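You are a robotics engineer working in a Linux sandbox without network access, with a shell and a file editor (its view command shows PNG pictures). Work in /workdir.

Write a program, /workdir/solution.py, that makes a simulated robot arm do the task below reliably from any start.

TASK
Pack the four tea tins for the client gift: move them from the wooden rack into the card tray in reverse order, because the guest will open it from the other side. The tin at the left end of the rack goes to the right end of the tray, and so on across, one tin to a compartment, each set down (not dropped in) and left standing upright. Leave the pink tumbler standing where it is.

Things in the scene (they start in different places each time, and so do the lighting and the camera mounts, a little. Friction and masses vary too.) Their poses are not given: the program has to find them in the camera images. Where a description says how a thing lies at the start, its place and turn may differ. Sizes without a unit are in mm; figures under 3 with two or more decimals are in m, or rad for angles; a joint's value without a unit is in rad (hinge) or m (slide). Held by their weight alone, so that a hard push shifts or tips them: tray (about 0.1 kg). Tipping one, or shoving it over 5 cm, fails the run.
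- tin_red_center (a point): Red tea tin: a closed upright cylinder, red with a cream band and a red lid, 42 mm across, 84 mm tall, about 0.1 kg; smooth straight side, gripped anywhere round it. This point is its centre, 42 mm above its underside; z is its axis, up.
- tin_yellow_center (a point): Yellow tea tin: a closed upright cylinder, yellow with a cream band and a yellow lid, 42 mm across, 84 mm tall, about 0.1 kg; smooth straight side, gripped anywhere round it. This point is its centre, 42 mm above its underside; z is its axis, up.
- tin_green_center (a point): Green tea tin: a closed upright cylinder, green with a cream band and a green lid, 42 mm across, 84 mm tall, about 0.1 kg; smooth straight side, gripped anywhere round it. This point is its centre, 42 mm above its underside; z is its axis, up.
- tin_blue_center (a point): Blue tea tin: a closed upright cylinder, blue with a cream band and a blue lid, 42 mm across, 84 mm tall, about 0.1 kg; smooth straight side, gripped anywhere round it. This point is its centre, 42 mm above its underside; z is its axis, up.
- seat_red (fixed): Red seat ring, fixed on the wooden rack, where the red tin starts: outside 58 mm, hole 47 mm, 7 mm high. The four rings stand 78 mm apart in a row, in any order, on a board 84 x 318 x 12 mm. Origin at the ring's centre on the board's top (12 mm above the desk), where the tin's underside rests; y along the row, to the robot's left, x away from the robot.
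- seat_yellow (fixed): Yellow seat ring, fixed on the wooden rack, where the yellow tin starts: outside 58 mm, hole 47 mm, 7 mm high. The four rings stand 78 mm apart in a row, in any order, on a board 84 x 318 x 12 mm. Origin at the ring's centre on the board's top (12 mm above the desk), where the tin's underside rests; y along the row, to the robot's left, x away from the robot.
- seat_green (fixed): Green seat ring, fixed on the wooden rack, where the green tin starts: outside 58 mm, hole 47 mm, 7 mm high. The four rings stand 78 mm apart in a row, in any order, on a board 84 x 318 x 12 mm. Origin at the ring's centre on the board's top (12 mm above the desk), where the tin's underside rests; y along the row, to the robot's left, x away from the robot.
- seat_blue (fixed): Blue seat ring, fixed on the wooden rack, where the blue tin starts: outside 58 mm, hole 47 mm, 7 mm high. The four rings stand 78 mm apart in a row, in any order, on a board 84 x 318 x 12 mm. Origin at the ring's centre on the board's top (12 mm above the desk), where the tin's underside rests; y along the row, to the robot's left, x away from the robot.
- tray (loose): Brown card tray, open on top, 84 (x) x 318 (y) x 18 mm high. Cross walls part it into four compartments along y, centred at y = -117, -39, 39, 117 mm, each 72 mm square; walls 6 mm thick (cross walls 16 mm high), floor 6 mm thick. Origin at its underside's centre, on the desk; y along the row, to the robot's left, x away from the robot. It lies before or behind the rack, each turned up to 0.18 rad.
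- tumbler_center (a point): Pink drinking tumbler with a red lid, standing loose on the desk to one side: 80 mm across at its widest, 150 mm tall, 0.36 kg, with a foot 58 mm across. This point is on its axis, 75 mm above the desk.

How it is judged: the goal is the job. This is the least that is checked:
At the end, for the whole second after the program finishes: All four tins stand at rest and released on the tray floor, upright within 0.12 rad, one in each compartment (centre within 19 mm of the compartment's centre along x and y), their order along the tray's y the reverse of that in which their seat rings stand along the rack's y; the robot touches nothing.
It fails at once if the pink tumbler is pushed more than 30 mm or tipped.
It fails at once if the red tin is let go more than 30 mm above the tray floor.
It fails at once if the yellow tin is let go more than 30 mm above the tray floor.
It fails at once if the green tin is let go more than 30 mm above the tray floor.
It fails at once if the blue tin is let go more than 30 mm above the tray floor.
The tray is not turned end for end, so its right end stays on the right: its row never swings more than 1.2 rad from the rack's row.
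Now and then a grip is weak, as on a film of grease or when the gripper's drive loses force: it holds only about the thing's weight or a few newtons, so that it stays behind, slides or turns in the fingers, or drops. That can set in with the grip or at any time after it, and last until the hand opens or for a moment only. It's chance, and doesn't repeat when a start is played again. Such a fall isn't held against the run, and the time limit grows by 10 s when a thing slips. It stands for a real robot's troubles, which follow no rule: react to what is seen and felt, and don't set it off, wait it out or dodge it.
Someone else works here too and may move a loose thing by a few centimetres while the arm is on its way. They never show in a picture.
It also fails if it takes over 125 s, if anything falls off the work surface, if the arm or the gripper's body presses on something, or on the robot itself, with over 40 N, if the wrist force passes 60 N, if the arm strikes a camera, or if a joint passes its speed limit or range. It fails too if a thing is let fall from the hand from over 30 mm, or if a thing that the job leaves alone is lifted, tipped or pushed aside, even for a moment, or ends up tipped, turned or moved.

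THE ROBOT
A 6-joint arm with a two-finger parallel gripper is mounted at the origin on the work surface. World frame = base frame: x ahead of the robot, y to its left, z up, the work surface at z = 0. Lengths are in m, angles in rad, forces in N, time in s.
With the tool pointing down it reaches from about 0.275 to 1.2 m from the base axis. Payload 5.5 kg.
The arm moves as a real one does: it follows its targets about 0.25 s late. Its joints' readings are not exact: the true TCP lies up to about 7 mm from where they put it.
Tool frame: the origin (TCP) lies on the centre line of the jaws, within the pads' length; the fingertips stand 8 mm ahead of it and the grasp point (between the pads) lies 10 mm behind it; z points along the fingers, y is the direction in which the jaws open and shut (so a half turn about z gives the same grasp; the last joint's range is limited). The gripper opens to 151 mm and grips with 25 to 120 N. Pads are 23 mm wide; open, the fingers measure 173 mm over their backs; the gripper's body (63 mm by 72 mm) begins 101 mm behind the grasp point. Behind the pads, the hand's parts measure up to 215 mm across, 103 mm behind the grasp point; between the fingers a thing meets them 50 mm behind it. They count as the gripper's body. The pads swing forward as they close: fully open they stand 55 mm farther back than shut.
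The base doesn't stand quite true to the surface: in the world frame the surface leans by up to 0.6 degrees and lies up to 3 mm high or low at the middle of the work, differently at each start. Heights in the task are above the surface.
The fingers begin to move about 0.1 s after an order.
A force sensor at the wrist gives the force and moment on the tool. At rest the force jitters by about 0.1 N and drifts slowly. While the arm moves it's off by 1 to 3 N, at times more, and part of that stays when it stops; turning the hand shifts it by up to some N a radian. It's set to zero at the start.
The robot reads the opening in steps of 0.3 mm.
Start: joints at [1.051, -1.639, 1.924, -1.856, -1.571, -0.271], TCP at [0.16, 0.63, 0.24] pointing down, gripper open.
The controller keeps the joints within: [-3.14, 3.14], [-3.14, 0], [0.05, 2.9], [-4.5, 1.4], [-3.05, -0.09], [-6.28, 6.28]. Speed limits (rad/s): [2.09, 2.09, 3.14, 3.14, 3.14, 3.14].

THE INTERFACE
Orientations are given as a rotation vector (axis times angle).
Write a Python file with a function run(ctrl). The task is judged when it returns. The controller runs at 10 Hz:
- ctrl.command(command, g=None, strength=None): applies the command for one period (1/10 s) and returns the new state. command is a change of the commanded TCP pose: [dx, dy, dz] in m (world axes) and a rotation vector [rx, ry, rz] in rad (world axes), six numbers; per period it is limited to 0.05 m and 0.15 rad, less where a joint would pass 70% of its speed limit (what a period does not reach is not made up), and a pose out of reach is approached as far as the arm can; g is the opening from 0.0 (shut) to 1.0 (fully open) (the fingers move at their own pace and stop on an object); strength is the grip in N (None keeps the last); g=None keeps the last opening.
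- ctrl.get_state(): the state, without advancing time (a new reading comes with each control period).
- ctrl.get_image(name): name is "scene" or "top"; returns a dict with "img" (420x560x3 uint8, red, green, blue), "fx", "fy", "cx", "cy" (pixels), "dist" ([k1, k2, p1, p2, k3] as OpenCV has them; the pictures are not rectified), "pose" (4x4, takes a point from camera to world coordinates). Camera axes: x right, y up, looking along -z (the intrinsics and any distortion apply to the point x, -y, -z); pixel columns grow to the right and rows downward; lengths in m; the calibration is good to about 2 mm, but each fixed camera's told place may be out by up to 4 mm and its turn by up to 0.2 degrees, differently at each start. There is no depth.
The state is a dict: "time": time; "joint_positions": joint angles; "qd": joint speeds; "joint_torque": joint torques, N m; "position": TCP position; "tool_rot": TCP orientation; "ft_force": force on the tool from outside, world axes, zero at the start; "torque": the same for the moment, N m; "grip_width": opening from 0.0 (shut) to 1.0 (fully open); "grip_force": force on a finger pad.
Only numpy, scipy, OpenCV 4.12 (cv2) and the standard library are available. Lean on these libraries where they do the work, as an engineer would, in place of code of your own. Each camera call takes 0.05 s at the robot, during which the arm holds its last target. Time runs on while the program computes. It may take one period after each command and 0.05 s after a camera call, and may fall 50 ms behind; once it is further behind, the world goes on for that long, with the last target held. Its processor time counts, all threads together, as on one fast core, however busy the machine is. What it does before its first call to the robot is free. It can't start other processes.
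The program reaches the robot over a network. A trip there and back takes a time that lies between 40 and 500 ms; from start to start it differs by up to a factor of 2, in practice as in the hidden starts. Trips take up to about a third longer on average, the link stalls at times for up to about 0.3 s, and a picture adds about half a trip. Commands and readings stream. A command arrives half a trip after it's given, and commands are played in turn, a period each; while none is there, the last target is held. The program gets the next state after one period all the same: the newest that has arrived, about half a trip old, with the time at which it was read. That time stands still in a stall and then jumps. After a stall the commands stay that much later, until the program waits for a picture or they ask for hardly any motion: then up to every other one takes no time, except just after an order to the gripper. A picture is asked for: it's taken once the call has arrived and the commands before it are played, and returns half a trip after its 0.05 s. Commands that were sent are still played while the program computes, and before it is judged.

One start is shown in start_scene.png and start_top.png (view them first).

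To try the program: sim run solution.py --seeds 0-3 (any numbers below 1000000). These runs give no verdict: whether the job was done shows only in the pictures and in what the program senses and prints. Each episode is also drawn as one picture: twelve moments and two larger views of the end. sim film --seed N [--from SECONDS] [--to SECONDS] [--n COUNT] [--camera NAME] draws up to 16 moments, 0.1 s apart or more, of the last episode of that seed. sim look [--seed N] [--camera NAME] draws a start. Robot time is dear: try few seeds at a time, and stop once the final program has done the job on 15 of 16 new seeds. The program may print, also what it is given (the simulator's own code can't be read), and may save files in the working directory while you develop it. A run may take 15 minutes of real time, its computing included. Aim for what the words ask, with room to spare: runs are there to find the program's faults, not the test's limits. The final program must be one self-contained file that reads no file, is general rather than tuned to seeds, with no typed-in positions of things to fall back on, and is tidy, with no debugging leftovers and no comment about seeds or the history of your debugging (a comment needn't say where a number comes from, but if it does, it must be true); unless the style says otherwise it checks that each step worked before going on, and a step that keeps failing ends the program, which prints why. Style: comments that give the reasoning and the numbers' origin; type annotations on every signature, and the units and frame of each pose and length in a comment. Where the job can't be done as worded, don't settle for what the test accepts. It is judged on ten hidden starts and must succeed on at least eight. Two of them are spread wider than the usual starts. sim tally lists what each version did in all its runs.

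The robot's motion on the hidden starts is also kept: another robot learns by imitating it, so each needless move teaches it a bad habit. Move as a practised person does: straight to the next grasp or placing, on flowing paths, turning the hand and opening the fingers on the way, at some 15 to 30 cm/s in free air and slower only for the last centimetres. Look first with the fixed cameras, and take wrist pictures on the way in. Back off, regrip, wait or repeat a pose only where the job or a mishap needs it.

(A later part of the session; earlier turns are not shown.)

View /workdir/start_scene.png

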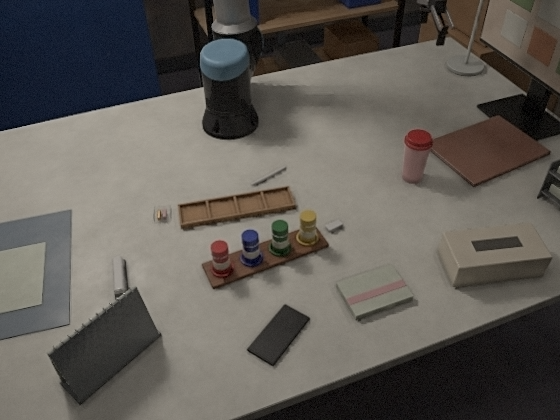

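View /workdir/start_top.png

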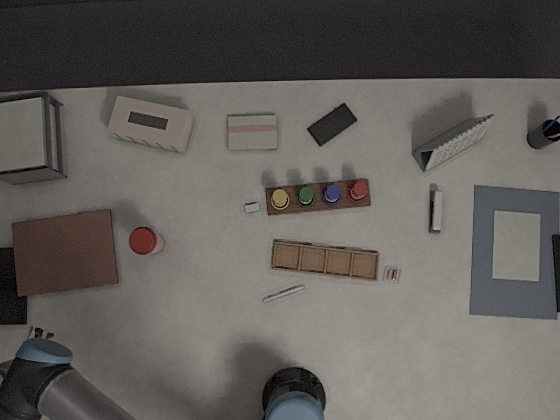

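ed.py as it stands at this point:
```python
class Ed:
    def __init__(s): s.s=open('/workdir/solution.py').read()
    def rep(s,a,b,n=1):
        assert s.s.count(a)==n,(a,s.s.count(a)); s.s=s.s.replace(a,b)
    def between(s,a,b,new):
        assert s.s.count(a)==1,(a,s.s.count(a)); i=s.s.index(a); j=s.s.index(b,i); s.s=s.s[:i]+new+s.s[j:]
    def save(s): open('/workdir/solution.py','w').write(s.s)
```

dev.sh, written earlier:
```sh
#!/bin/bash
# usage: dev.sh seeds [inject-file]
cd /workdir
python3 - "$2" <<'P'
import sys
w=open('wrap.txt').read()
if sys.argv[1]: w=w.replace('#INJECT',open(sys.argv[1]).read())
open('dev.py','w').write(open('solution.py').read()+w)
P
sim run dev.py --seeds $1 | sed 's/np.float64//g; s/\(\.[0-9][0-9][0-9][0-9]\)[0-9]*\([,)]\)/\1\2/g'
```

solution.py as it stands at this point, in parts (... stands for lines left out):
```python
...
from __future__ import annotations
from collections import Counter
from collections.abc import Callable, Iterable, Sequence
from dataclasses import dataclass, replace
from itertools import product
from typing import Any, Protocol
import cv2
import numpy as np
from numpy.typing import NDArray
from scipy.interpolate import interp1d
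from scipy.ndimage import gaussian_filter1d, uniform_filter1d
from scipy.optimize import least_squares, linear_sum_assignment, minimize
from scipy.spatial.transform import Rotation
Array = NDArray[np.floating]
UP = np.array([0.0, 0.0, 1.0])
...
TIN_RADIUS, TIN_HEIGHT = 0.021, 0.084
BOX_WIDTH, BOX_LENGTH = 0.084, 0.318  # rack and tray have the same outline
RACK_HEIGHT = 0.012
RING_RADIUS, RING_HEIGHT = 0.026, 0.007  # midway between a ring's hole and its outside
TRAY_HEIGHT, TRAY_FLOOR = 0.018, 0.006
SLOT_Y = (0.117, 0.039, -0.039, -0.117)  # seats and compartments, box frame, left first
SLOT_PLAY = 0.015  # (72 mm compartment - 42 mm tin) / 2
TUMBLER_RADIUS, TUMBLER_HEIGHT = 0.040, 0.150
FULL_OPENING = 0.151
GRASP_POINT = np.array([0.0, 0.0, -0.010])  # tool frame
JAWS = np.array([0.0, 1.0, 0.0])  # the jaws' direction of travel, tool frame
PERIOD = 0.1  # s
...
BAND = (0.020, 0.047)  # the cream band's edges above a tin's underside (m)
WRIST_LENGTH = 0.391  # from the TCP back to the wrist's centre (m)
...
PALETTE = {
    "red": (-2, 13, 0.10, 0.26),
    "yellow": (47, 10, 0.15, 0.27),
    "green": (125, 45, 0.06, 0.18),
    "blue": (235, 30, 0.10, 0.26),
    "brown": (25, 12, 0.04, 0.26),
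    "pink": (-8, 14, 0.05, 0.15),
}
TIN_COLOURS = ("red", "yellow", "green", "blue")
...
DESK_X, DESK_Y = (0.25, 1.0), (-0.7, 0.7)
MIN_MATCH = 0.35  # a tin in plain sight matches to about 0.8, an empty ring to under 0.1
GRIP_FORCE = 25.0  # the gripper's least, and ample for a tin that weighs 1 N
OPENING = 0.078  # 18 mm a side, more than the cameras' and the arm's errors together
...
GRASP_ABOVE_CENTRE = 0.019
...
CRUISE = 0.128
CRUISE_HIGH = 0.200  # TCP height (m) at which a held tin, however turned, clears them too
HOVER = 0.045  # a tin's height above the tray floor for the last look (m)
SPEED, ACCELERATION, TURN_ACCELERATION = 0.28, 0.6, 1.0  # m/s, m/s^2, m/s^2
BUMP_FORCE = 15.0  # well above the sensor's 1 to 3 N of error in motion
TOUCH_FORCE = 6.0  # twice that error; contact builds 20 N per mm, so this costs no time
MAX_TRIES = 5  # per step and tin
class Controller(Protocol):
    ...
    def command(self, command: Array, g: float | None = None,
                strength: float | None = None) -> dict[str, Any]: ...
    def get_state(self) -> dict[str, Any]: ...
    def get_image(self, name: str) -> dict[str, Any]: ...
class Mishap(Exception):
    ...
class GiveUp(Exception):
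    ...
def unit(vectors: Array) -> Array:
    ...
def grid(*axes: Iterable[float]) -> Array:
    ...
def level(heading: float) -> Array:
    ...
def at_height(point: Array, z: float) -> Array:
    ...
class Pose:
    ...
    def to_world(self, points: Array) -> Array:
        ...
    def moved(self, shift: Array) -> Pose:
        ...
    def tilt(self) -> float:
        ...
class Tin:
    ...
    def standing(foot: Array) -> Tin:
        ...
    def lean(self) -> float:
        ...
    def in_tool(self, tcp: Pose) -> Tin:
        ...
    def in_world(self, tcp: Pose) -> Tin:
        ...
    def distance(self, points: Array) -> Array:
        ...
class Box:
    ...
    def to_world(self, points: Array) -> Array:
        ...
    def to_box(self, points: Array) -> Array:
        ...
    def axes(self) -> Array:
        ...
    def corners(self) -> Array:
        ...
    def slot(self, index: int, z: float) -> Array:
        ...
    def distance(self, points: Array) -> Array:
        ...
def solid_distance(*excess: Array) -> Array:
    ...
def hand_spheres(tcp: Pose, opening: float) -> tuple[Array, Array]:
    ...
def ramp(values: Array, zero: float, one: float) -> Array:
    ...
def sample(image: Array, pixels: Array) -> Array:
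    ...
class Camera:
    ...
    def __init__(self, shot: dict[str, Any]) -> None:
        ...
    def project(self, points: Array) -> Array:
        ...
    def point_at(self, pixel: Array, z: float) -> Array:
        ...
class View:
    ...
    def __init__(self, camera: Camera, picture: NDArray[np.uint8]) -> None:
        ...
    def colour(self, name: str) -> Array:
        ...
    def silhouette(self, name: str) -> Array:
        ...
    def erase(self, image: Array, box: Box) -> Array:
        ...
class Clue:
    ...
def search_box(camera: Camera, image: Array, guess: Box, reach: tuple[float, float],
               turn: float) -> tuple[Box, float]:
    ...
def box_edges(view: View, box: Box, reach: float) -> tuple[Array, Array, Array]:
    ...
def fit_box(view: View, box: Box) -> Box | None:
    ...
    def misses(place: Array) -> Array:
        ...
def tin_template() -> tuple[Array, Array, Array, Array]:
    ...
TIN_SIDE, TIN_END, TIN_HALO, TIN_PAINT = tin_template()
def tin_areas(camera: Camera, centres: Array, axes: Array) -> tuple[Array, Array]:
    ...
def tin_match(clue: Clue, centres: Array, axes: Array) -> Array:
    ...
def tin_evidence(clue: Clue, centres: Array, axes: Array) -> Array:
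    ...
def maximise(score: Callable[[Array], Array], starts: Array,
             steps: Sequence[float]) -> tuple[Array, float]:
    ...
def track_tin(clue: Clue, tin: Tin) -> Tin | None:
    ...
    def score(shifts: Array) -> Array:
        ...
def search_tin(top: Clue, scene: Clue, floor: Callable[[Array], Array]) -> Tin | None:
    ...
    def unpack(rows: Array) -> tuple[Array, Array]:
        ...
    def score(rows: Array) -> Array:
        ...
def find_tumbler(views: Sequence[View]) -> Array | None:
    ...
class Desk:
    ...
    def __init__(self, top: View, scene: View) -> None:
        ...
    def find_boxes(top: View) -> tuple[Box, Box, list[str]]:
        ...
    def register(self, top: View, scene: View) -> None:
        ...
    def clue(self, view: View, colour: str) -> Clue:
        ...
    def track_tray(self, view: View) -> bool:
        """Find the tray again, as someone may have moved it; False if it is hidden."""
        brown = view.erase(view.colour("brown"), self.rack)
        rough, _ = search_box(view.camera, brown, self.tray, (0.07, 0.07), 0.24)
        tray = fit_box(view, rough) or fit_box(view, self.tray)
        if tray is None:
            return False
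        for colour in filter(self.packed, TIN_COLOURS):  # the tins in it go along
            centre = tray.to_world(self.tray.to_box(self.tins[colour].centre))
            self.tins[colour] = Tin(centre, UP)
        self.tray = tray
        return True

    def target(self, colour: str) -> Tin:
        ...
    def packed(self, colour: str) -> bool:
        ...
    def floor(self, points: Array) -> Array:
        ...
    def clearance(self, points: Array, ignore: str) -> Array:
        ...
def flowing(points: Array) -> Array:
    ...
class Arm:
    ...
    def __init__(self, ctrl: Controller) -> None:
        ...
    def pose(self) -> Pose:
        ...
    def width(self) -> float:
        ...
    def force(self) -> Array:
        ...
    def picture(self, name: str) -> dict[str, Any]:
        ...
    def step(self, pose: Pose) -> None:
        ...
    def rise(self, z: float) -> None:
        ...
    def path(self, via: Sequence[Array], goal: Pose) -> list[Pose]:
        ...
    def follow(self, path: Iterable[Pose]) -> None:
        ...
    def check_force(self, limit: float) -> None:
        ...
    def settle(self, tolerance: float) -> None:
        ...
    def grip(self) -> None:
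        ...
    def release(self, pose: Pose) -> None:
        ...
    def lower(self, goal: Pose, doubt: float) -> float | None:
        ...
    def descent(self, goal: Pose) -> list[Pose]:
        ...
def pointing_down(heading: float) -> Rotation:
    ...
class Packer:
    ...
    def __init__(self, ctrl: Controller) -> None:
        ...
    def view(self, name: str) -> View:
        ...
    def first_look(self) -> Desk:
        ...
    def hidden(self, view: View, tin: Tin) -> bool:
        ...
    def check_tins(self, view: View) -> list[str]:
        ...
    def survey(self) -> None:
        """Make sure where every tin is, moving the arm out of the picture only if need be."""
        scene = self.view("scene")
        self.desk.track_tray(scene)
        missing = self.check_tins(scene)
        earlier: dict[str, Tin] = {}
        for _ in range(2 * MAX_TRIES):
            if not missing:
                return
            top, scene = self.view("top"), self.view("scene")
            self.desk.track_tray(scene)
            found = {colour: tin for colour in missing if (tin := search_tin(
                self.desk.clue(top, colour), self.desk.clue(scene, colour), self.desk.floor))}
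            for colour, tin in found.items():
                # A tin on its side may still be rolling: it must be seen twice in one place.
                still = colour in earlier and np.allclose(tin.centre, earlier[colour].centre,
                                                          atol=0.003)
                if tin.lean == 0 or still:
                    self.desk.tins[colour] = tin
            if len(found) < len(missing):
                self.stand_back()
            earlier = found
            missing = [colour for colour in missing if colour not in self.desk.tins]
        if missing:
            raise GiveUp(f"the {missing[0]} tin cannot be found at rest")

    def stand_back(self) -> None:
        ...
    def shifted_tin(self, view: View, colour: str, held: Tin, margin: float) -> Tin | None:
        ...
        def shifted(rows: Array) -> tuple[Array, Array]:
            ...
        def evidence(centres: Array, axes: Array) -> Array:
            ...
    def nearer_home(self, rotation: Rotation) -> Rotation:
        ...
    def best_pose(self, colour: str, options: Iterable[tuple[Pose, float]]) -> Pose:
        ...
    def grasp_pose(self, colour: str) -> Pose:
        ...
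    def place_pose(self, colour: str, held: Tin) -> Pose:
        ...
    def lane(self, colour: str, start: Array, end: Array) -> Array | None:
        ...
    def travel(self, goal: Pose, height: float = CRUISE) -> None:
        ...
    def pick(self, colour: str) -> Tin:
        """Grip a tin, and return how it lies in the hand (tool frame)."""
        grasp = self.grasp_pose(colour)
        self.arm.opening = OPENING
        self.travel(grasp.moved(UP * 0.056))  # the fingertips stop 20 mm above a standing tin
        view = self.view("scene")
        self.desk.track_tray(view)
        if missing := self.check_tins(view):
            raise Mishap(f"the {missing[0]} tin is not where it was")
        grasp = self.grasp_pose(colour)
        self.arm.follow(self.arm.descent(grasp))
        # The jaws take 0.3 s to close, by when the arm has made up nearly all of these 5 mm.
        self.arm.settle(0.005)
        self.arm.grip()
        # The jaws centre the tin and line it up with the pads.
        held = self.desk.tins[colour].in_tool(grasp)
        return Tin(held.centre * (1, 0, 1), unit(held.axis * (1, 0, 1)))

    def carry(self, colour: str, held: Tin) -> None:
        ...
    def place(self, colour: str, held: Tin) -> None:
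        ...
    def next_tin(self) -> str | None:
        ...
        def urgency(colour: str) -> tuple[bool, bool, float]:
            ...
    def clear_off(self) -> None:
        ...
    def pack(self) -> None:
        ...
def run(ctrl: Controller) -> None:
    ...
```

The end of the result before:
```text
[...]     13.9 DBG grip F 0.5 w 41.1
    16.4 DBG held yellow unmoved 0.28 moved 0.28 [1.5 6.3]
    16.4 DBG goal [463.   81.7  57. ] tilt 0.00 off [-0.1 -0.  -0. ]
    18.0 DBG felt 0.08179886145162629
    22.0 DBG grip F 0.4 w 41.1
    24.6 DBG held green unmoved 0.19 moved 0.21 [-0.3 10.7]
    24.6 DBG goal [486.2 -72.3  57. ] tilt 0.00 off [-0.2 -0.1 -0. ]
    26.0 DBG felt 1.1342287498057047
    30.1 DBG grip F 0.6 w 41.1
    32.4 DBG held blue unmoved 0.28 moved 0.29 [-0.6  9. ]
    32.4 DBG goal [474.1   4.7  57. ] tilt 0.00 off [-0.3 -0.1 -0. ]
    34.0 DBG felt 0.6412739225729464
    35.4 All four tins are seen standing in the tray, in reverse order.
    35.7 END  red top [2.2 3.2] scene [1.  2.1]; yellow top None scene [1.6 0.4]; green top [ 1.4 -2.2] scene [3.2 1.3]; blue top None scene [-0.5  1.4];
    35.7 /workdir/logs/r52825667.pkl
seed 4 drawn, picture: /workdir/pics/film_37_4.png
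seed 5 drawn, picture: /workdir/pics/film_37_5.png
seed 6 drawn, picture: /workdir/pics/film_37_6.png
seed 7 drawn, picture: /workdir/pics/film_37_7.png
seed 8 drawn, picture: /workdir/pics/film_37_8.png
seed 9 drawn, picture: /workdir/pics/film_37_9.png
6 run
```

```bash
cd /workdir; python3 - <<'E'
from ed import Ed
e=Ed()
e.rep('''        for colour in filter(self.packed''','''        if np.hypot(tray.x-self.tray.x,tray.y-self.tray.y)>.005: print("DBG tray moved",(tray.x-self.tray.x)*1e3,(tray.y-self.tray.y)*1e3,tray.yaw-self.tray.yaw)
        for colour in filter(self.packed''')
e.rep('''            for colour, tin in found.items():
''','''            print("DBG found", missing, {c:(t.centre*1e3,t.axis*10) for c,t in found.items()})
            for colour, tin in found.items():
''')
e.rep('''        self.arm.opening = OPENING
        self.travel(''','''        print(f"DBG pick {colour} {grasp.position*1e3} tilt {grasp.tilt:.2f}")
        self.arm.opening = OPENING
        self.travel(''')
e.save()
E
cat > inj_drop.txt <<'E'
import random
_I=dict(n=0,grips=0,which=random.choice([1,2,3]),at=random.randint(14,24),done=False)
def inject(s,cmd,g,strength):
    I=_I
    if g==0 and not I['done']:
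        if I['n']==0: I['grips']+=1
        I['n']+=1
        if I['grips']==I['which'] and I['n']>=I['at']:
            if I['n']==I['at']: print('INJECT drop',I)
            if I['n']>=I['at']+1: I['done']=True
            return cmd,0.30,strength
    else: I['n']=0
    return cmd,g,strength
E
./dev.sh 10-12 inj_drop.txt | grep -vE 'DBG (grip|goal)'
```

```text
seed 10: ran (51.78 s, 0.75 s of it while the program computed)
  peaks (forces smoothed over 0.04 s; joint_speed as a share of its limit): {'wrist_N': 30.04, 'joint_speed': 0.32}
  printed:
    0.4 DBG pick blue [438.6 -30.8  63. ] tilt 0.00
    6.3 While moving the blue tin, the grip went weak.
    7.5 DBG pick blue [438.6 -30.8  63. ] tilt 0.00
    12.4 DBG held blue unmoved 0.27 moved 0.27 [-2.3  7.5]
    14.1 DBG felt -1.0592876253857284
    14.4 DBG pick green [ 408.5 -262.8   63. ] tilt 0.00
    19.3 INJECT drop {'n': 18, 'grips': 3, 'which': 3, 'at': 18, 'done': False}
    19.8 While moving the green tin, the tin slipped out of the fingers.
    20.6 DBG found ['green'] {'green': (array([ 528.4, -229.7,   22.9]), array([-4.4, -9. , -0.5]))}
    21.2 DBG found ['green'] {'green': (array([ 527.8, -230.8,   22.9]), array([-3.9, -9.2, -0. ]))}
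    21.2 DBG pick green [ 520.8 -247.6   23.7] tilt 0.62
    30.8 DBG held green unmoved 0.15 moved 0.15 [-6.4 -1.5]
    32.6 DBG felt 3.8650869653431563
    32.9 DBG pick yellow [ 428.5 -108.1   63. ] tilt 0.00
    40.1 DBG held yellow unmoved 0.31 moved 0.32 [0.1 5.8]
    41.2 DBG felt 2.592068074584591
    41.5 DBG pick red [ 418.5 -185.5   63. ] tilt 0.00
    47.1 DBG held red unmoved 0.36 moved 0.38 [-5.1  1.6]
    48.8 DBG felt -0.17017650630780923
    50.2 All four tins are seen standing in the tray, in reverse order.
    50.4 END  red top None scene [-0.   1.5]; yellow top [-2.1 -6.2] scene [ 1.7 -0.3]; green top [4.4 7.4] scene [4.2 2.1]; blue top [1.1 0.3] scene [3.8 0.9];
    50.4 /workdir/logs/r53618755.pkl
seed 11: ran (61.7 s, 0.72 s of it while the program computed)
  peaks (forces smoothed over 0.04 s; joint_speed as a share of its limit): {'wrist_N': 27.41, 'joint_speed': 0.37}
  printed:
    0.6 DBG pick blue [506.4 159.2  63. ] tilt 0.00
    6.3 While moving the blue tin, the grip went weak.
    7.4 DBG pick blue [506.4 159.2  63. ] tilt 0.00
    12.4 DBG held blue unmoved 0.31 moved 0.30 [-3.1 11.2]
    13.7 DBG felt 1.7022767970643893
    14.1 DBG pick green [480.3   5.4  63. ] tilt 0.00
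    18.8 INJECT drop {'n': 17, 'grips': 3, 'which': 3, 'at': 17, 'done': False}
    19.6 While moving the green tin, the tin slipped out of the fingers.
    20.6 DBG found ['green'] {}
    23.5 DBG found ['green'] {'green': (array([581.1,  39.5,  33.4]), array([ 9.1, -1.1,  4.1]))}
    24.4 DBG found ['green'] {'green': (array([581.3,  39.6,  33.7]), array([ 9. , -1.2,  4.2]))}
    24.4 DBG pick green [589.5  38.5  37.2] tilt 0.27
    33.2 DBG held green unmoved 0.26 moved 0.31 [-8.6 25.3]
    35.9 DBG felt 1.2332255907075915
    36.3 DBG pick red [493.4  82.3  63. ] tilt 0.00
    44.1 DBG held red unmoved 0.37 moved 0.32 [-5.6  4.1]
    45.5 DBG felt 1.360060044911446
    45.9 DBG pick yellow [467.2 -71.5  63. ] tilt 0.00
    50.3 While moving the yellow tin, the grip went weak.
    51.4 DBG pick yellow [467.2 -71.5  63. ] tilt 0.00
    57.0 DBG held yellow unmoved 0.37 moved 0.26 [-1.  -1.3]
    58.5 DBG felt 0.9836772468568844
    60.0 All four tins are seen standing in the tray, in reverse order.
    60.3 END  red top None scene [-2.5 -1.9]; yellow top None scene [-4.1 -1.2]; green top None scene [-4.8 -2.9]; blue top [-1.9 -0.7] scene [-5.4 -0.2];
    60.3 /workdir/logs/r53774907.pkl
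seed 12: ran (57.8 s, 0.95 s of it while the program computed)
  peaks (forces smoothed over 0.04 s; joint_speed as a share of its limit): {'wrist_N': 27.61, 'joint_speed': 0.28}
  printed:
    0.6 DBG pick red [608.  121.1  63. ] tilt 0.00
    8.7 DBG held red unmoved 0.35 moved 0.33 [-0.7  1.4]
    10.7 DBG felt -1.8615707014960625
    11.1 DBG pick yellow [598.8  43.6  63. ] tilt 0.00
    16.2 INJECT drop {'n': 21, 'grips': 2, 'which': 2, 'at': 21, 'done': False}
    17.0 While moving the yellow tin, the tin slipped out of the fingers.
    17.9 DBG found ['yellow'] {}
    20.1 DBG found ['yellow'] {'yellow': (array([389.2, 116.6,  32.8]), array([-9.6,  2.6,  1. ]))}
    21.0 DBG found ['yellow'] {'yellow': (array([389.4, 116.3,  33.4]), array([-9.6,  2.7,  1. ]))}
    21.0 DBG pick yellow [380.4 118.8  33.8] tilt 0.27
    30.2 DBG held yellow unmoved 0.25 moved 0.24 [-0.   0.4]
    32.1 DBG felt 4.4736515958444105
    32.5 DBG pick green [589.6 -33.8  63. ] tilt 0.00
    37.1 DBG tray moved 0.16352662965651854 -5.24219825329511 -0.011316203393592239
    41.6 DBG held green unmoved 0.37 moved 0.29 [0.  0.3]
    43.9 DBG felt -2.680411698424562
    44.2 DBG pick blue [ 580.4 -111.3   63. ] tilt 0.00
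    52.3 DBG held blue unmoved 0.43 moved 0.37 [ 0.  -2.9]
    54.6 DBG felt -3.1882621391555386
    56.1 All four tins are seen standing in the tray, in reverse order.
    56.4 END  red top [2.1 0.6] scene [3.5 1.1]; yellow top [3.3 7. ] scene [-0.4  5.5]; green top [ 2.7 -1.3] scene [ 3.1 -2. ]; blue top [ 4.3 -4.4] scene [ 3.  -3.3];
    56.4 /workdir/logs/r53601523.pkl
seed 10 drawn, picture: /workdir/pics/film_40_10.png
seed 11 drawn, picture: /workdir/pics/film_40_11.png
seed 12 drawn, picture: /workdir/pics/film_40_12.png
3 run
```

```bash
cd /workdir; sim film --seed 11 --from 19 --to 37 --n 16 --camera scene; sim film --seed 12 --from 16 --to 34 --n 16 --camera scene; python3 - <<'E'
import pickle,numpy as np
np.set_printoptions(precision=1,suppress=True,linewidth=200)
for f,a,b in (('r53618755',5.3,7.6),('r53774907',5.4,6.8),('r53774907',49.3,50.8)):
  log,pics=pickle.load(open(f'logs/{f}.pkl','rb'));print(f)
  for c,g,s in log:
    if a<s['time']<b: print(f"{s['time']:.2f}",c[:3]*1e3,s['position']*1e3,s['ft_force'],f"{s['grip_width']*151:.1f} {s['grip_force']:.1f}",g and round(g,2))
E
```

```text
picture: /workdir/pics/part_0_11.png
picture: /workdir/pics/part_1_12.png
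r53618755
5.35 [0. 0. 0.] [438.6 -30.7  64. ] [-0.1 -0.3 -0.3] 77.9 0.0 0.0
5.43 [0. 0. 0.] [438.6 -30.8  63.5] [ 0.  -0.  -0.4] 74.3 0.0 0.0
5.54 [0. 0. 0.] [438.6 -30.7  63.2] [-0.2 -0.1 -0.2] 57.0 0.0 0.0
5.54 [0. 0. 0.] [438.6 -30.7  63.2] [-0.2 -0.1 -0.2] 57.0 0.0 0.0
5.75 [0. 0. 0.] [438.9 -30.9  63.3] [-0.4  0.2  4. ] 41.1 26.2 0.0
5.83 [0. 0. 0.] [438.9 -30.9  63.3] [-0.3 -0.2  2.7] 41.1 26.2 0.0
5.95 [0.  0.  2.9] [438.7 -30.8  63.1] [0.3 0.  0.3] 41.9 5.1 0.0
6.05 [ 0.   0.  -2.9] [438.7 -30.8  63.1] [0.4 0.  0.3] 41.9 3.8 0.52
6.15 [0. 0. 0.] [438.5 -30.7  63.3] [ 0.  -0.3 -0.6] 41.9 3.8 0.52
6.25 [0. 0. 0.] [438.6 -30.8  64. ] [-0.1  0.2  0.2] 45.5 0.0 0.52
6.35 [0. 0. 0.] [438.6 -30.8  63.8] [-0.2  0.3 -0. ] 61.5 0.0 0.52
6.44 [-0.   0.   2.4] [438.6 -30.8  63.5] [-0.5  0.3  0.2] 76.3 0.0 0.52
6.56 [0. 0. 7.] [438.6 -30.7  63.2] [-0.4  0.2  0.3] 77.9 0.0 0.52
6.65 [ 0.   0.  11.7] [438.6 -30.8  63.4] [-0.3  0.1 -0.3] 77.9 0.0 0.52
6.75 [ 0.   0.  16.4] [438.5 -30.7  64.7] [-0.4  0.4 -0.5] 77.9 0.0 0.52
6.83 [ 0.   0.  16.4] [438.5 -30.7  67.9] [-0.3 -0.  -0.5] 77.9 0.0 0.52
6.94 [ 0.   0.  11.7] [438.5 -30.7  75.7] [-0.2 -0.4 -0.1] 77.9 0.0 0.52
7.05 [0. 0. 7.] [438.8 -30.8  87.9] [ 0.8  0.3 -0.5] 77.9 0.0 0.52
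7.15 [0.  0.  2.4] [439.  -31.  101.4] [ 0.9 -0.6 -1.5] 77.9 0.0 0.52
7.54 [ 0.   0.  -2.4] [438.9 -30.9 134.3] [-0.7 -0.4  0.5] 77.9 0.0 0.52
r53774907
5.41 [0. 0. 0.] [506.4 159.2  63.3] [-0.1 -0.4  0.2] 71.5 0.0 0.0
5.51 [0. 0. 0.] [506.4 159.2  63.1] [3.7 2.5 1.5] 55.6 0.2 0.0
5.60 [0. 0. 0.] [508.1 159.5  64.1] [13.3  6.7  8.5] 41.3 25.2 0.0
5.70 [0. 0. 0.] [508.4 159.6  64.3] [9.6 5.4 5. ] 41.3 26.6 0.0
5.81 [0.  0.  2.8] [508.4 159.6  64.3] [11.1  5.5  2.5] 41.3 26.1 0.0
5.89 [0.  0.  8.1] [508.  159.5  64. ] [5.3 1.7 1.8] 42.7 8.2 0.0
6.00 [  0.   -0.  -10.9] [507.2 159.3  63.8] [4.5 1.7 0.1] 43.3 7.2 0.52
6.10 [0. 0. 0.] [506.9 159.3  65.3] [ 3.5  1.4 -0.3] 43.6 6.9 0.52
6.18 [0. 0. 0.] [507.  159.3  67.6] [ 0.1 -0.3  1.7] 45.0 0.0 0.52
6.30 [0. 0. 0.] [506.6 159.2  66.4] [-0.2 -0.3  0.3] 63.1 0.0 0.52
6.41 [-0.   0.   2.4] [506.5 159.2  64.8] [ 0.1 -0.2  0.3] 77.7 0.0 0.52
6.50 [0. 0. 7.] [506.4 159.2  63.9] [-0.3 -0.   0.2] 77.9 0.0 0.52
6.58 [ 0.   0.  11.7] [506.4 159.2  63.6] [ 0.  -0.1  0.3] 77.9 0.0 0.52
6.71 [ 0.   0.  16.4] [506.3 159.2  65.1] [ 0.6  0.1 -1.2] 77.9 0.0 0.52
r53774907
49.38 [0. 0. 0.] [470.7 -69.9  63.3] [ 0.1 -0.   0.2] 74.3 0.0 0.0
49.47 [0. 0. 0.] [470.7 -69.9  63.1] [0.2 0.2 0.4] 59.8 0.0 0.0
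49.56 [0. 0. 0.] [470.7 -69.9  63. ] [-0.3 -0.2  0.9] 45.0 0.7 0.0
49.67 [0. 0. 0.] [471.  -70.1  63.3] [-0.4 -0.1  4.1] 41.1 25.7 0.0
49.77 [0. 0. 0.] [471.  -70.1  63.3] [ 0.4 -0.   3. ] 41.1 25.6 0.0
49.87 [0. 0. 3.] [470.8 -70.   63.1] [0.1 0.1 0.7] 41.9 4.7 0.0
49.97 [ 0.  0. -3.] [470.8 -69.9  63.1] [0.1 0.1 0.5] 41.9 2.4 0.52
50.08 [0. 0. 0.] [470.6 -69.9  63.3] [ 0.2  0.1 -0.1] 41.9 2.3 0.52
50.17 [0. 0. 0.] [470.7 -69.9  64. ] [0.3 0.1 0.5] 43.3 0.0 0.52
50.27 [0. 0. 0.] [470.7 -69.9  63.9] [ 0.1 -0.1  0.7] 60.3 0.0 0.52
50.38 [-0.   0.   2.4] [470.7 -69.9  63.5] [ 0.1 -0.1  0.5] 76.3 0.0 0.52
50.47 [0. 0. 7.] [470.7 -69.9  63.3] [ 0.1 -0.1  0.2] 77.9 0.0 0.52
50.55 [ 0.   0.  11.7] [470.7 -69.9  63.2] [ 0.3 -0.   0.2] 77.9 0.0 0.52
50.67 [ 0.   0.  16.4] [470.6 -69.9  64.3] [ 0.2 -0.   0. ] 77.9 0.0 0.52
50.73 [ 0.   0.  16.4] [470.6 -69.9  66.3] [-0.1 -0.7 -0.5] 77.9 0.0 0.52
```

View /workdir/pics/part_0_11.png

View /workdir/pics/part_1_12.png

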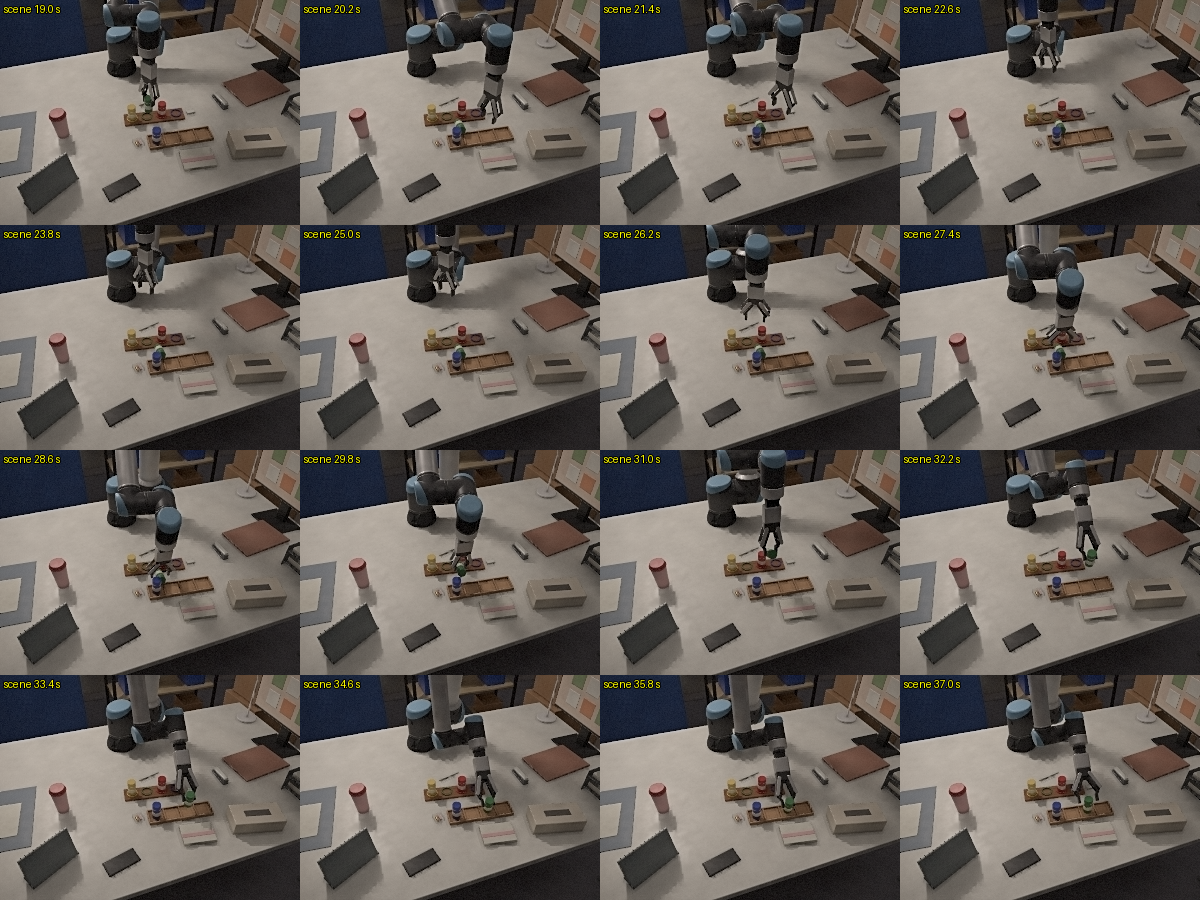

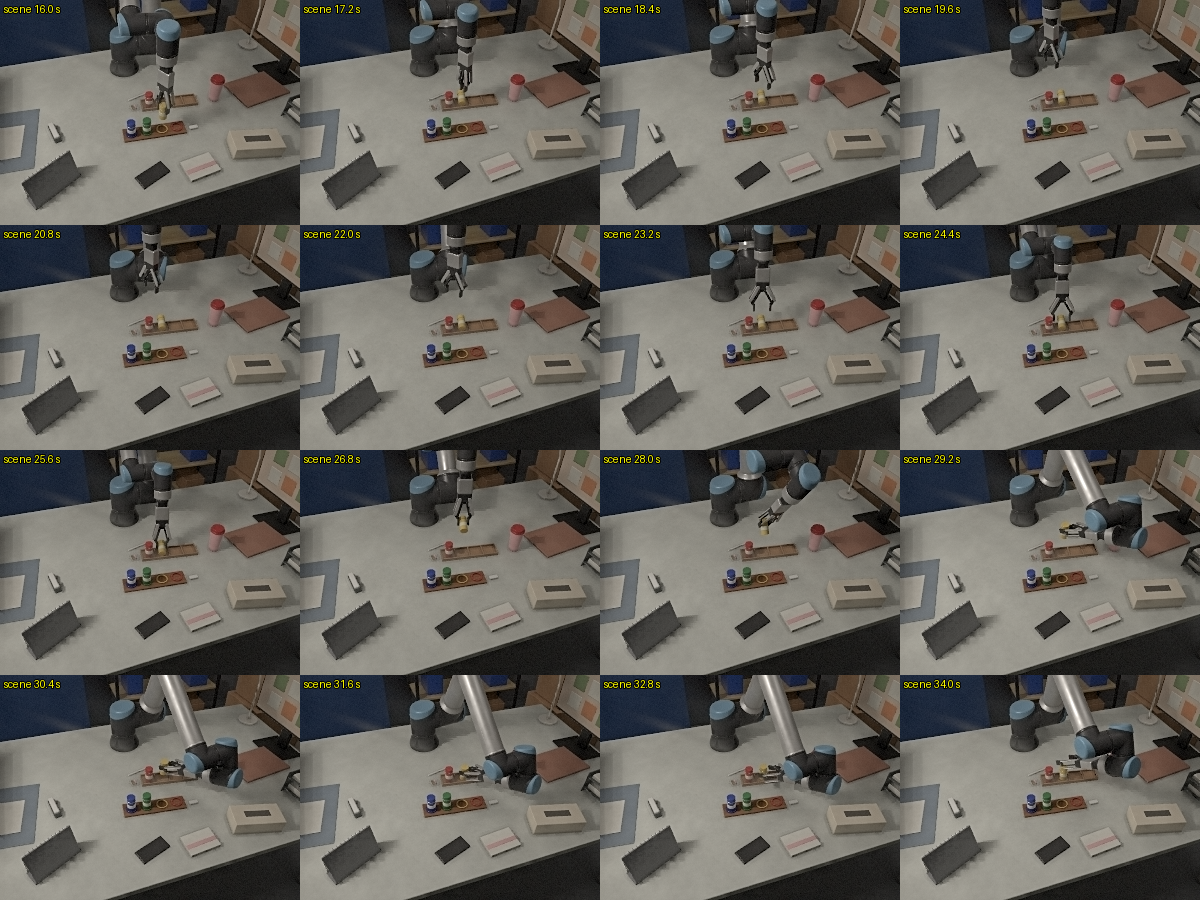

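```bash
cd /workdir; cat > t9.py <<'E'
import pickle,numpy as np,glob,sys,solution as S
np.set_printoptions(precision=1,suppress=True,linewidth=220)
S.print=lambda *a:None
for f in sys.argv[1:]:
    log,pics=pickle.load(open(f,'rb'))
    V=[S.View(S.Camera(pics[j][4]),pics[j][4]['img']) for j in (0,1)];D=S.Desk(*V);t0=D.tray;o=[]
    for p in pics[1:]:
        if p[0]=='scene':
            v=S.View(V[1].camera,p[4]['img']);ok=D.track_tray(v); o.append(f'{(D.tray.x-t0.x)*1e3:.0f},{(D.tray.y-t0.y)*1e3:.0f}' if ok else 'X')
    g=lambda v:(lambda m:np.array(np.nonzero(m)).mean(1))(v.colour('pink')[y-45:y+15,x-30:x+30]>.5)
    x,y=v.camera.project(D.tumbler).astype(int)
    print(f[5:],(g(v)-g(V[1])),' '.join(o))
E
python3 t9.py logs/r*.pkl
python3 - <<'E'
import numpy as np
def fk(q):
    T=np.diag([-1.,-1,1,1]);o=[]
    for t,d,a,al in zip(q,[.1807,0,0,.17415,.11985,.11655],[0,-.6127,-.57155,0,0,0],[np.pi/2,0,0,np.pi/2,-np.pi/2,0]):
        c,s,ca,sa=np.cos(t),np.sin(t),np.cos(al),np.sin(al)
        T=T@np.array([[c,-s*ca,s*sa,a*c],[s,c*ca,-c*sa,a*s],[0,sa,ca,d],[0,0,0,1]]);o.append(T[:3,3].round(3))
    return o
print(fk([0,-1.68,2.18,-2.08,-1.57,-1.57]))
E
```

```text
r46064508.pkl [-0.2  0.2] 1,1 1,1 1,1 1,1 1,1 1,1 1,1 1,1 1,1 1,1 1,1 1,1 1,1 1,1 1,1
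r46151205.pkl [-0.3 -0. ] -0,0 0,1 -0,0 -0,0 -1,0 -1,1 -1,0 -1,-1 -1,0 -1,-0 -0,-0 -1,1 -1,1
r46192190.pkl [ 0.3 -0.2] 0,-0 -0,-0 -0,0 -0,0 -0,0 -0,0 -0,0 -0,0 1,1 1,1 1,1 1,1 0,1 0,1 1,1 1,1
r46197726.pkl [0.  0.1] 3,-0 3,0 3,-0 2,0 2,0 3,1 2,0 3,1 2,-0 2,0 2,1 2,0 2,1
r49157444.pkl [ 0.2 -0.2] 0,-0 0,-0 -0,0 -0,0 0,0 -0,0 -0,0 -0,0 -0,1 -0,0
r49167347.pkl [-0.  0.] 3,-0 3,0 3,-0 2,-0 2,0 3,1 2,-0 2,1 2,0 2,0
r49167963.pkl [-0.4 -0. ] -0,0 0,1 -0,0 -0,0 -1,0 -0,1 -1,0 -1,-1 -1,1 -1,1
r49171010.pkl [-0.1  0.2] 1,1 1,1 1,1 1,1 1,1 1,1 1,1 1,1 1,1 0,1
r50431402.pkl [-0.3  0.1] -0,-0 -0,-1 0,-0
r50434156.pkl [-0.1  0.1] 2,0 2,0 2,-0
r50441283.pkl [0.  0.1] 1,-0 1,-0 1,-0
r50455013.pkl [-0.1  0. ] 2,-0 2,-0 1,-0
r51056579.pkl [-0.3  0.1] -0,-0 -0,-1 0,-0
r51097648.pkl [-0.  -0.1] 2,-0 2,-0 1,-0
r52315574.pkl [ 0. -0.] -0,-0 -0,-1 0,-0 -0,-0 -0,-0 -0,-0 -0,-0 -1,-0 -1,-0 -1,0
r52364360.pkl [-0.1  0.1] 2,0 2,0 2,-0 2,-0 1,-0 1,-0 1,0 1,0 1,0 1,0
r52378438.pkl [-0.  0.] 1,-0 1,-0 1,0 1,-0 1,0 1,0 1,0 0,-0 0,1 0,1
r52389534.pkl [ 0.1 -0.2] 2,-0 2,-0 1,-0 1,0 1,-0 1,-0 1,-0 1,-0 1,-0 0,-0
r52781829.pkl [-0.3  0. ] 1,-1 1,-1 0,-1 0,-1 -0,-0 -0,-1 -0,-0 -0,-1 -1,-0 -1,-1
r52825667.pkl [ 0.2 -0.1] 1,-0 1,-0 1,-0 0,-0 1,0 0,0 0,1 0,0 -0,0 -0,0
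r53601523.pkl [0.1 0.1] 3,-0 2,2 2,-0 2,-0 0,-0 0,-0 0,0 0,-0 0,-0 -1,3 -0,-3 0,0 -1,-4 -1,0 -0,1
r53618755.pkl [0.2 0.1] 1,-0 1,-0 1,-0 1,-0 1,-0 1,-0 1,-0 1,-0 1,-0 1,-0 0,0 0,1 1,1 0,1 -0,0 -0,0
r53774907.pkl [ 0.1 -0.1] 0,-0 0,-0 -0,-1 -0,-1 -0,-1 -0,-0 -0,-0 -0,-0 -0,0 -0,-0 -0,-1 -0,-0 -0,-0 -0,-0 -1,-0 -1,-0 -1,-0 -1,-0 -1,-0
[array([0.   , 0.   , 0.181]), array([-0.067, -0.   ,  0.79 ]), array([ 0.435, -0.   ,  0.516]), array([0.435, 0.174, 0.516]), array([0.555, 0.174, 0.517]), array([0.556, 0.174, 0.4  ])]
```

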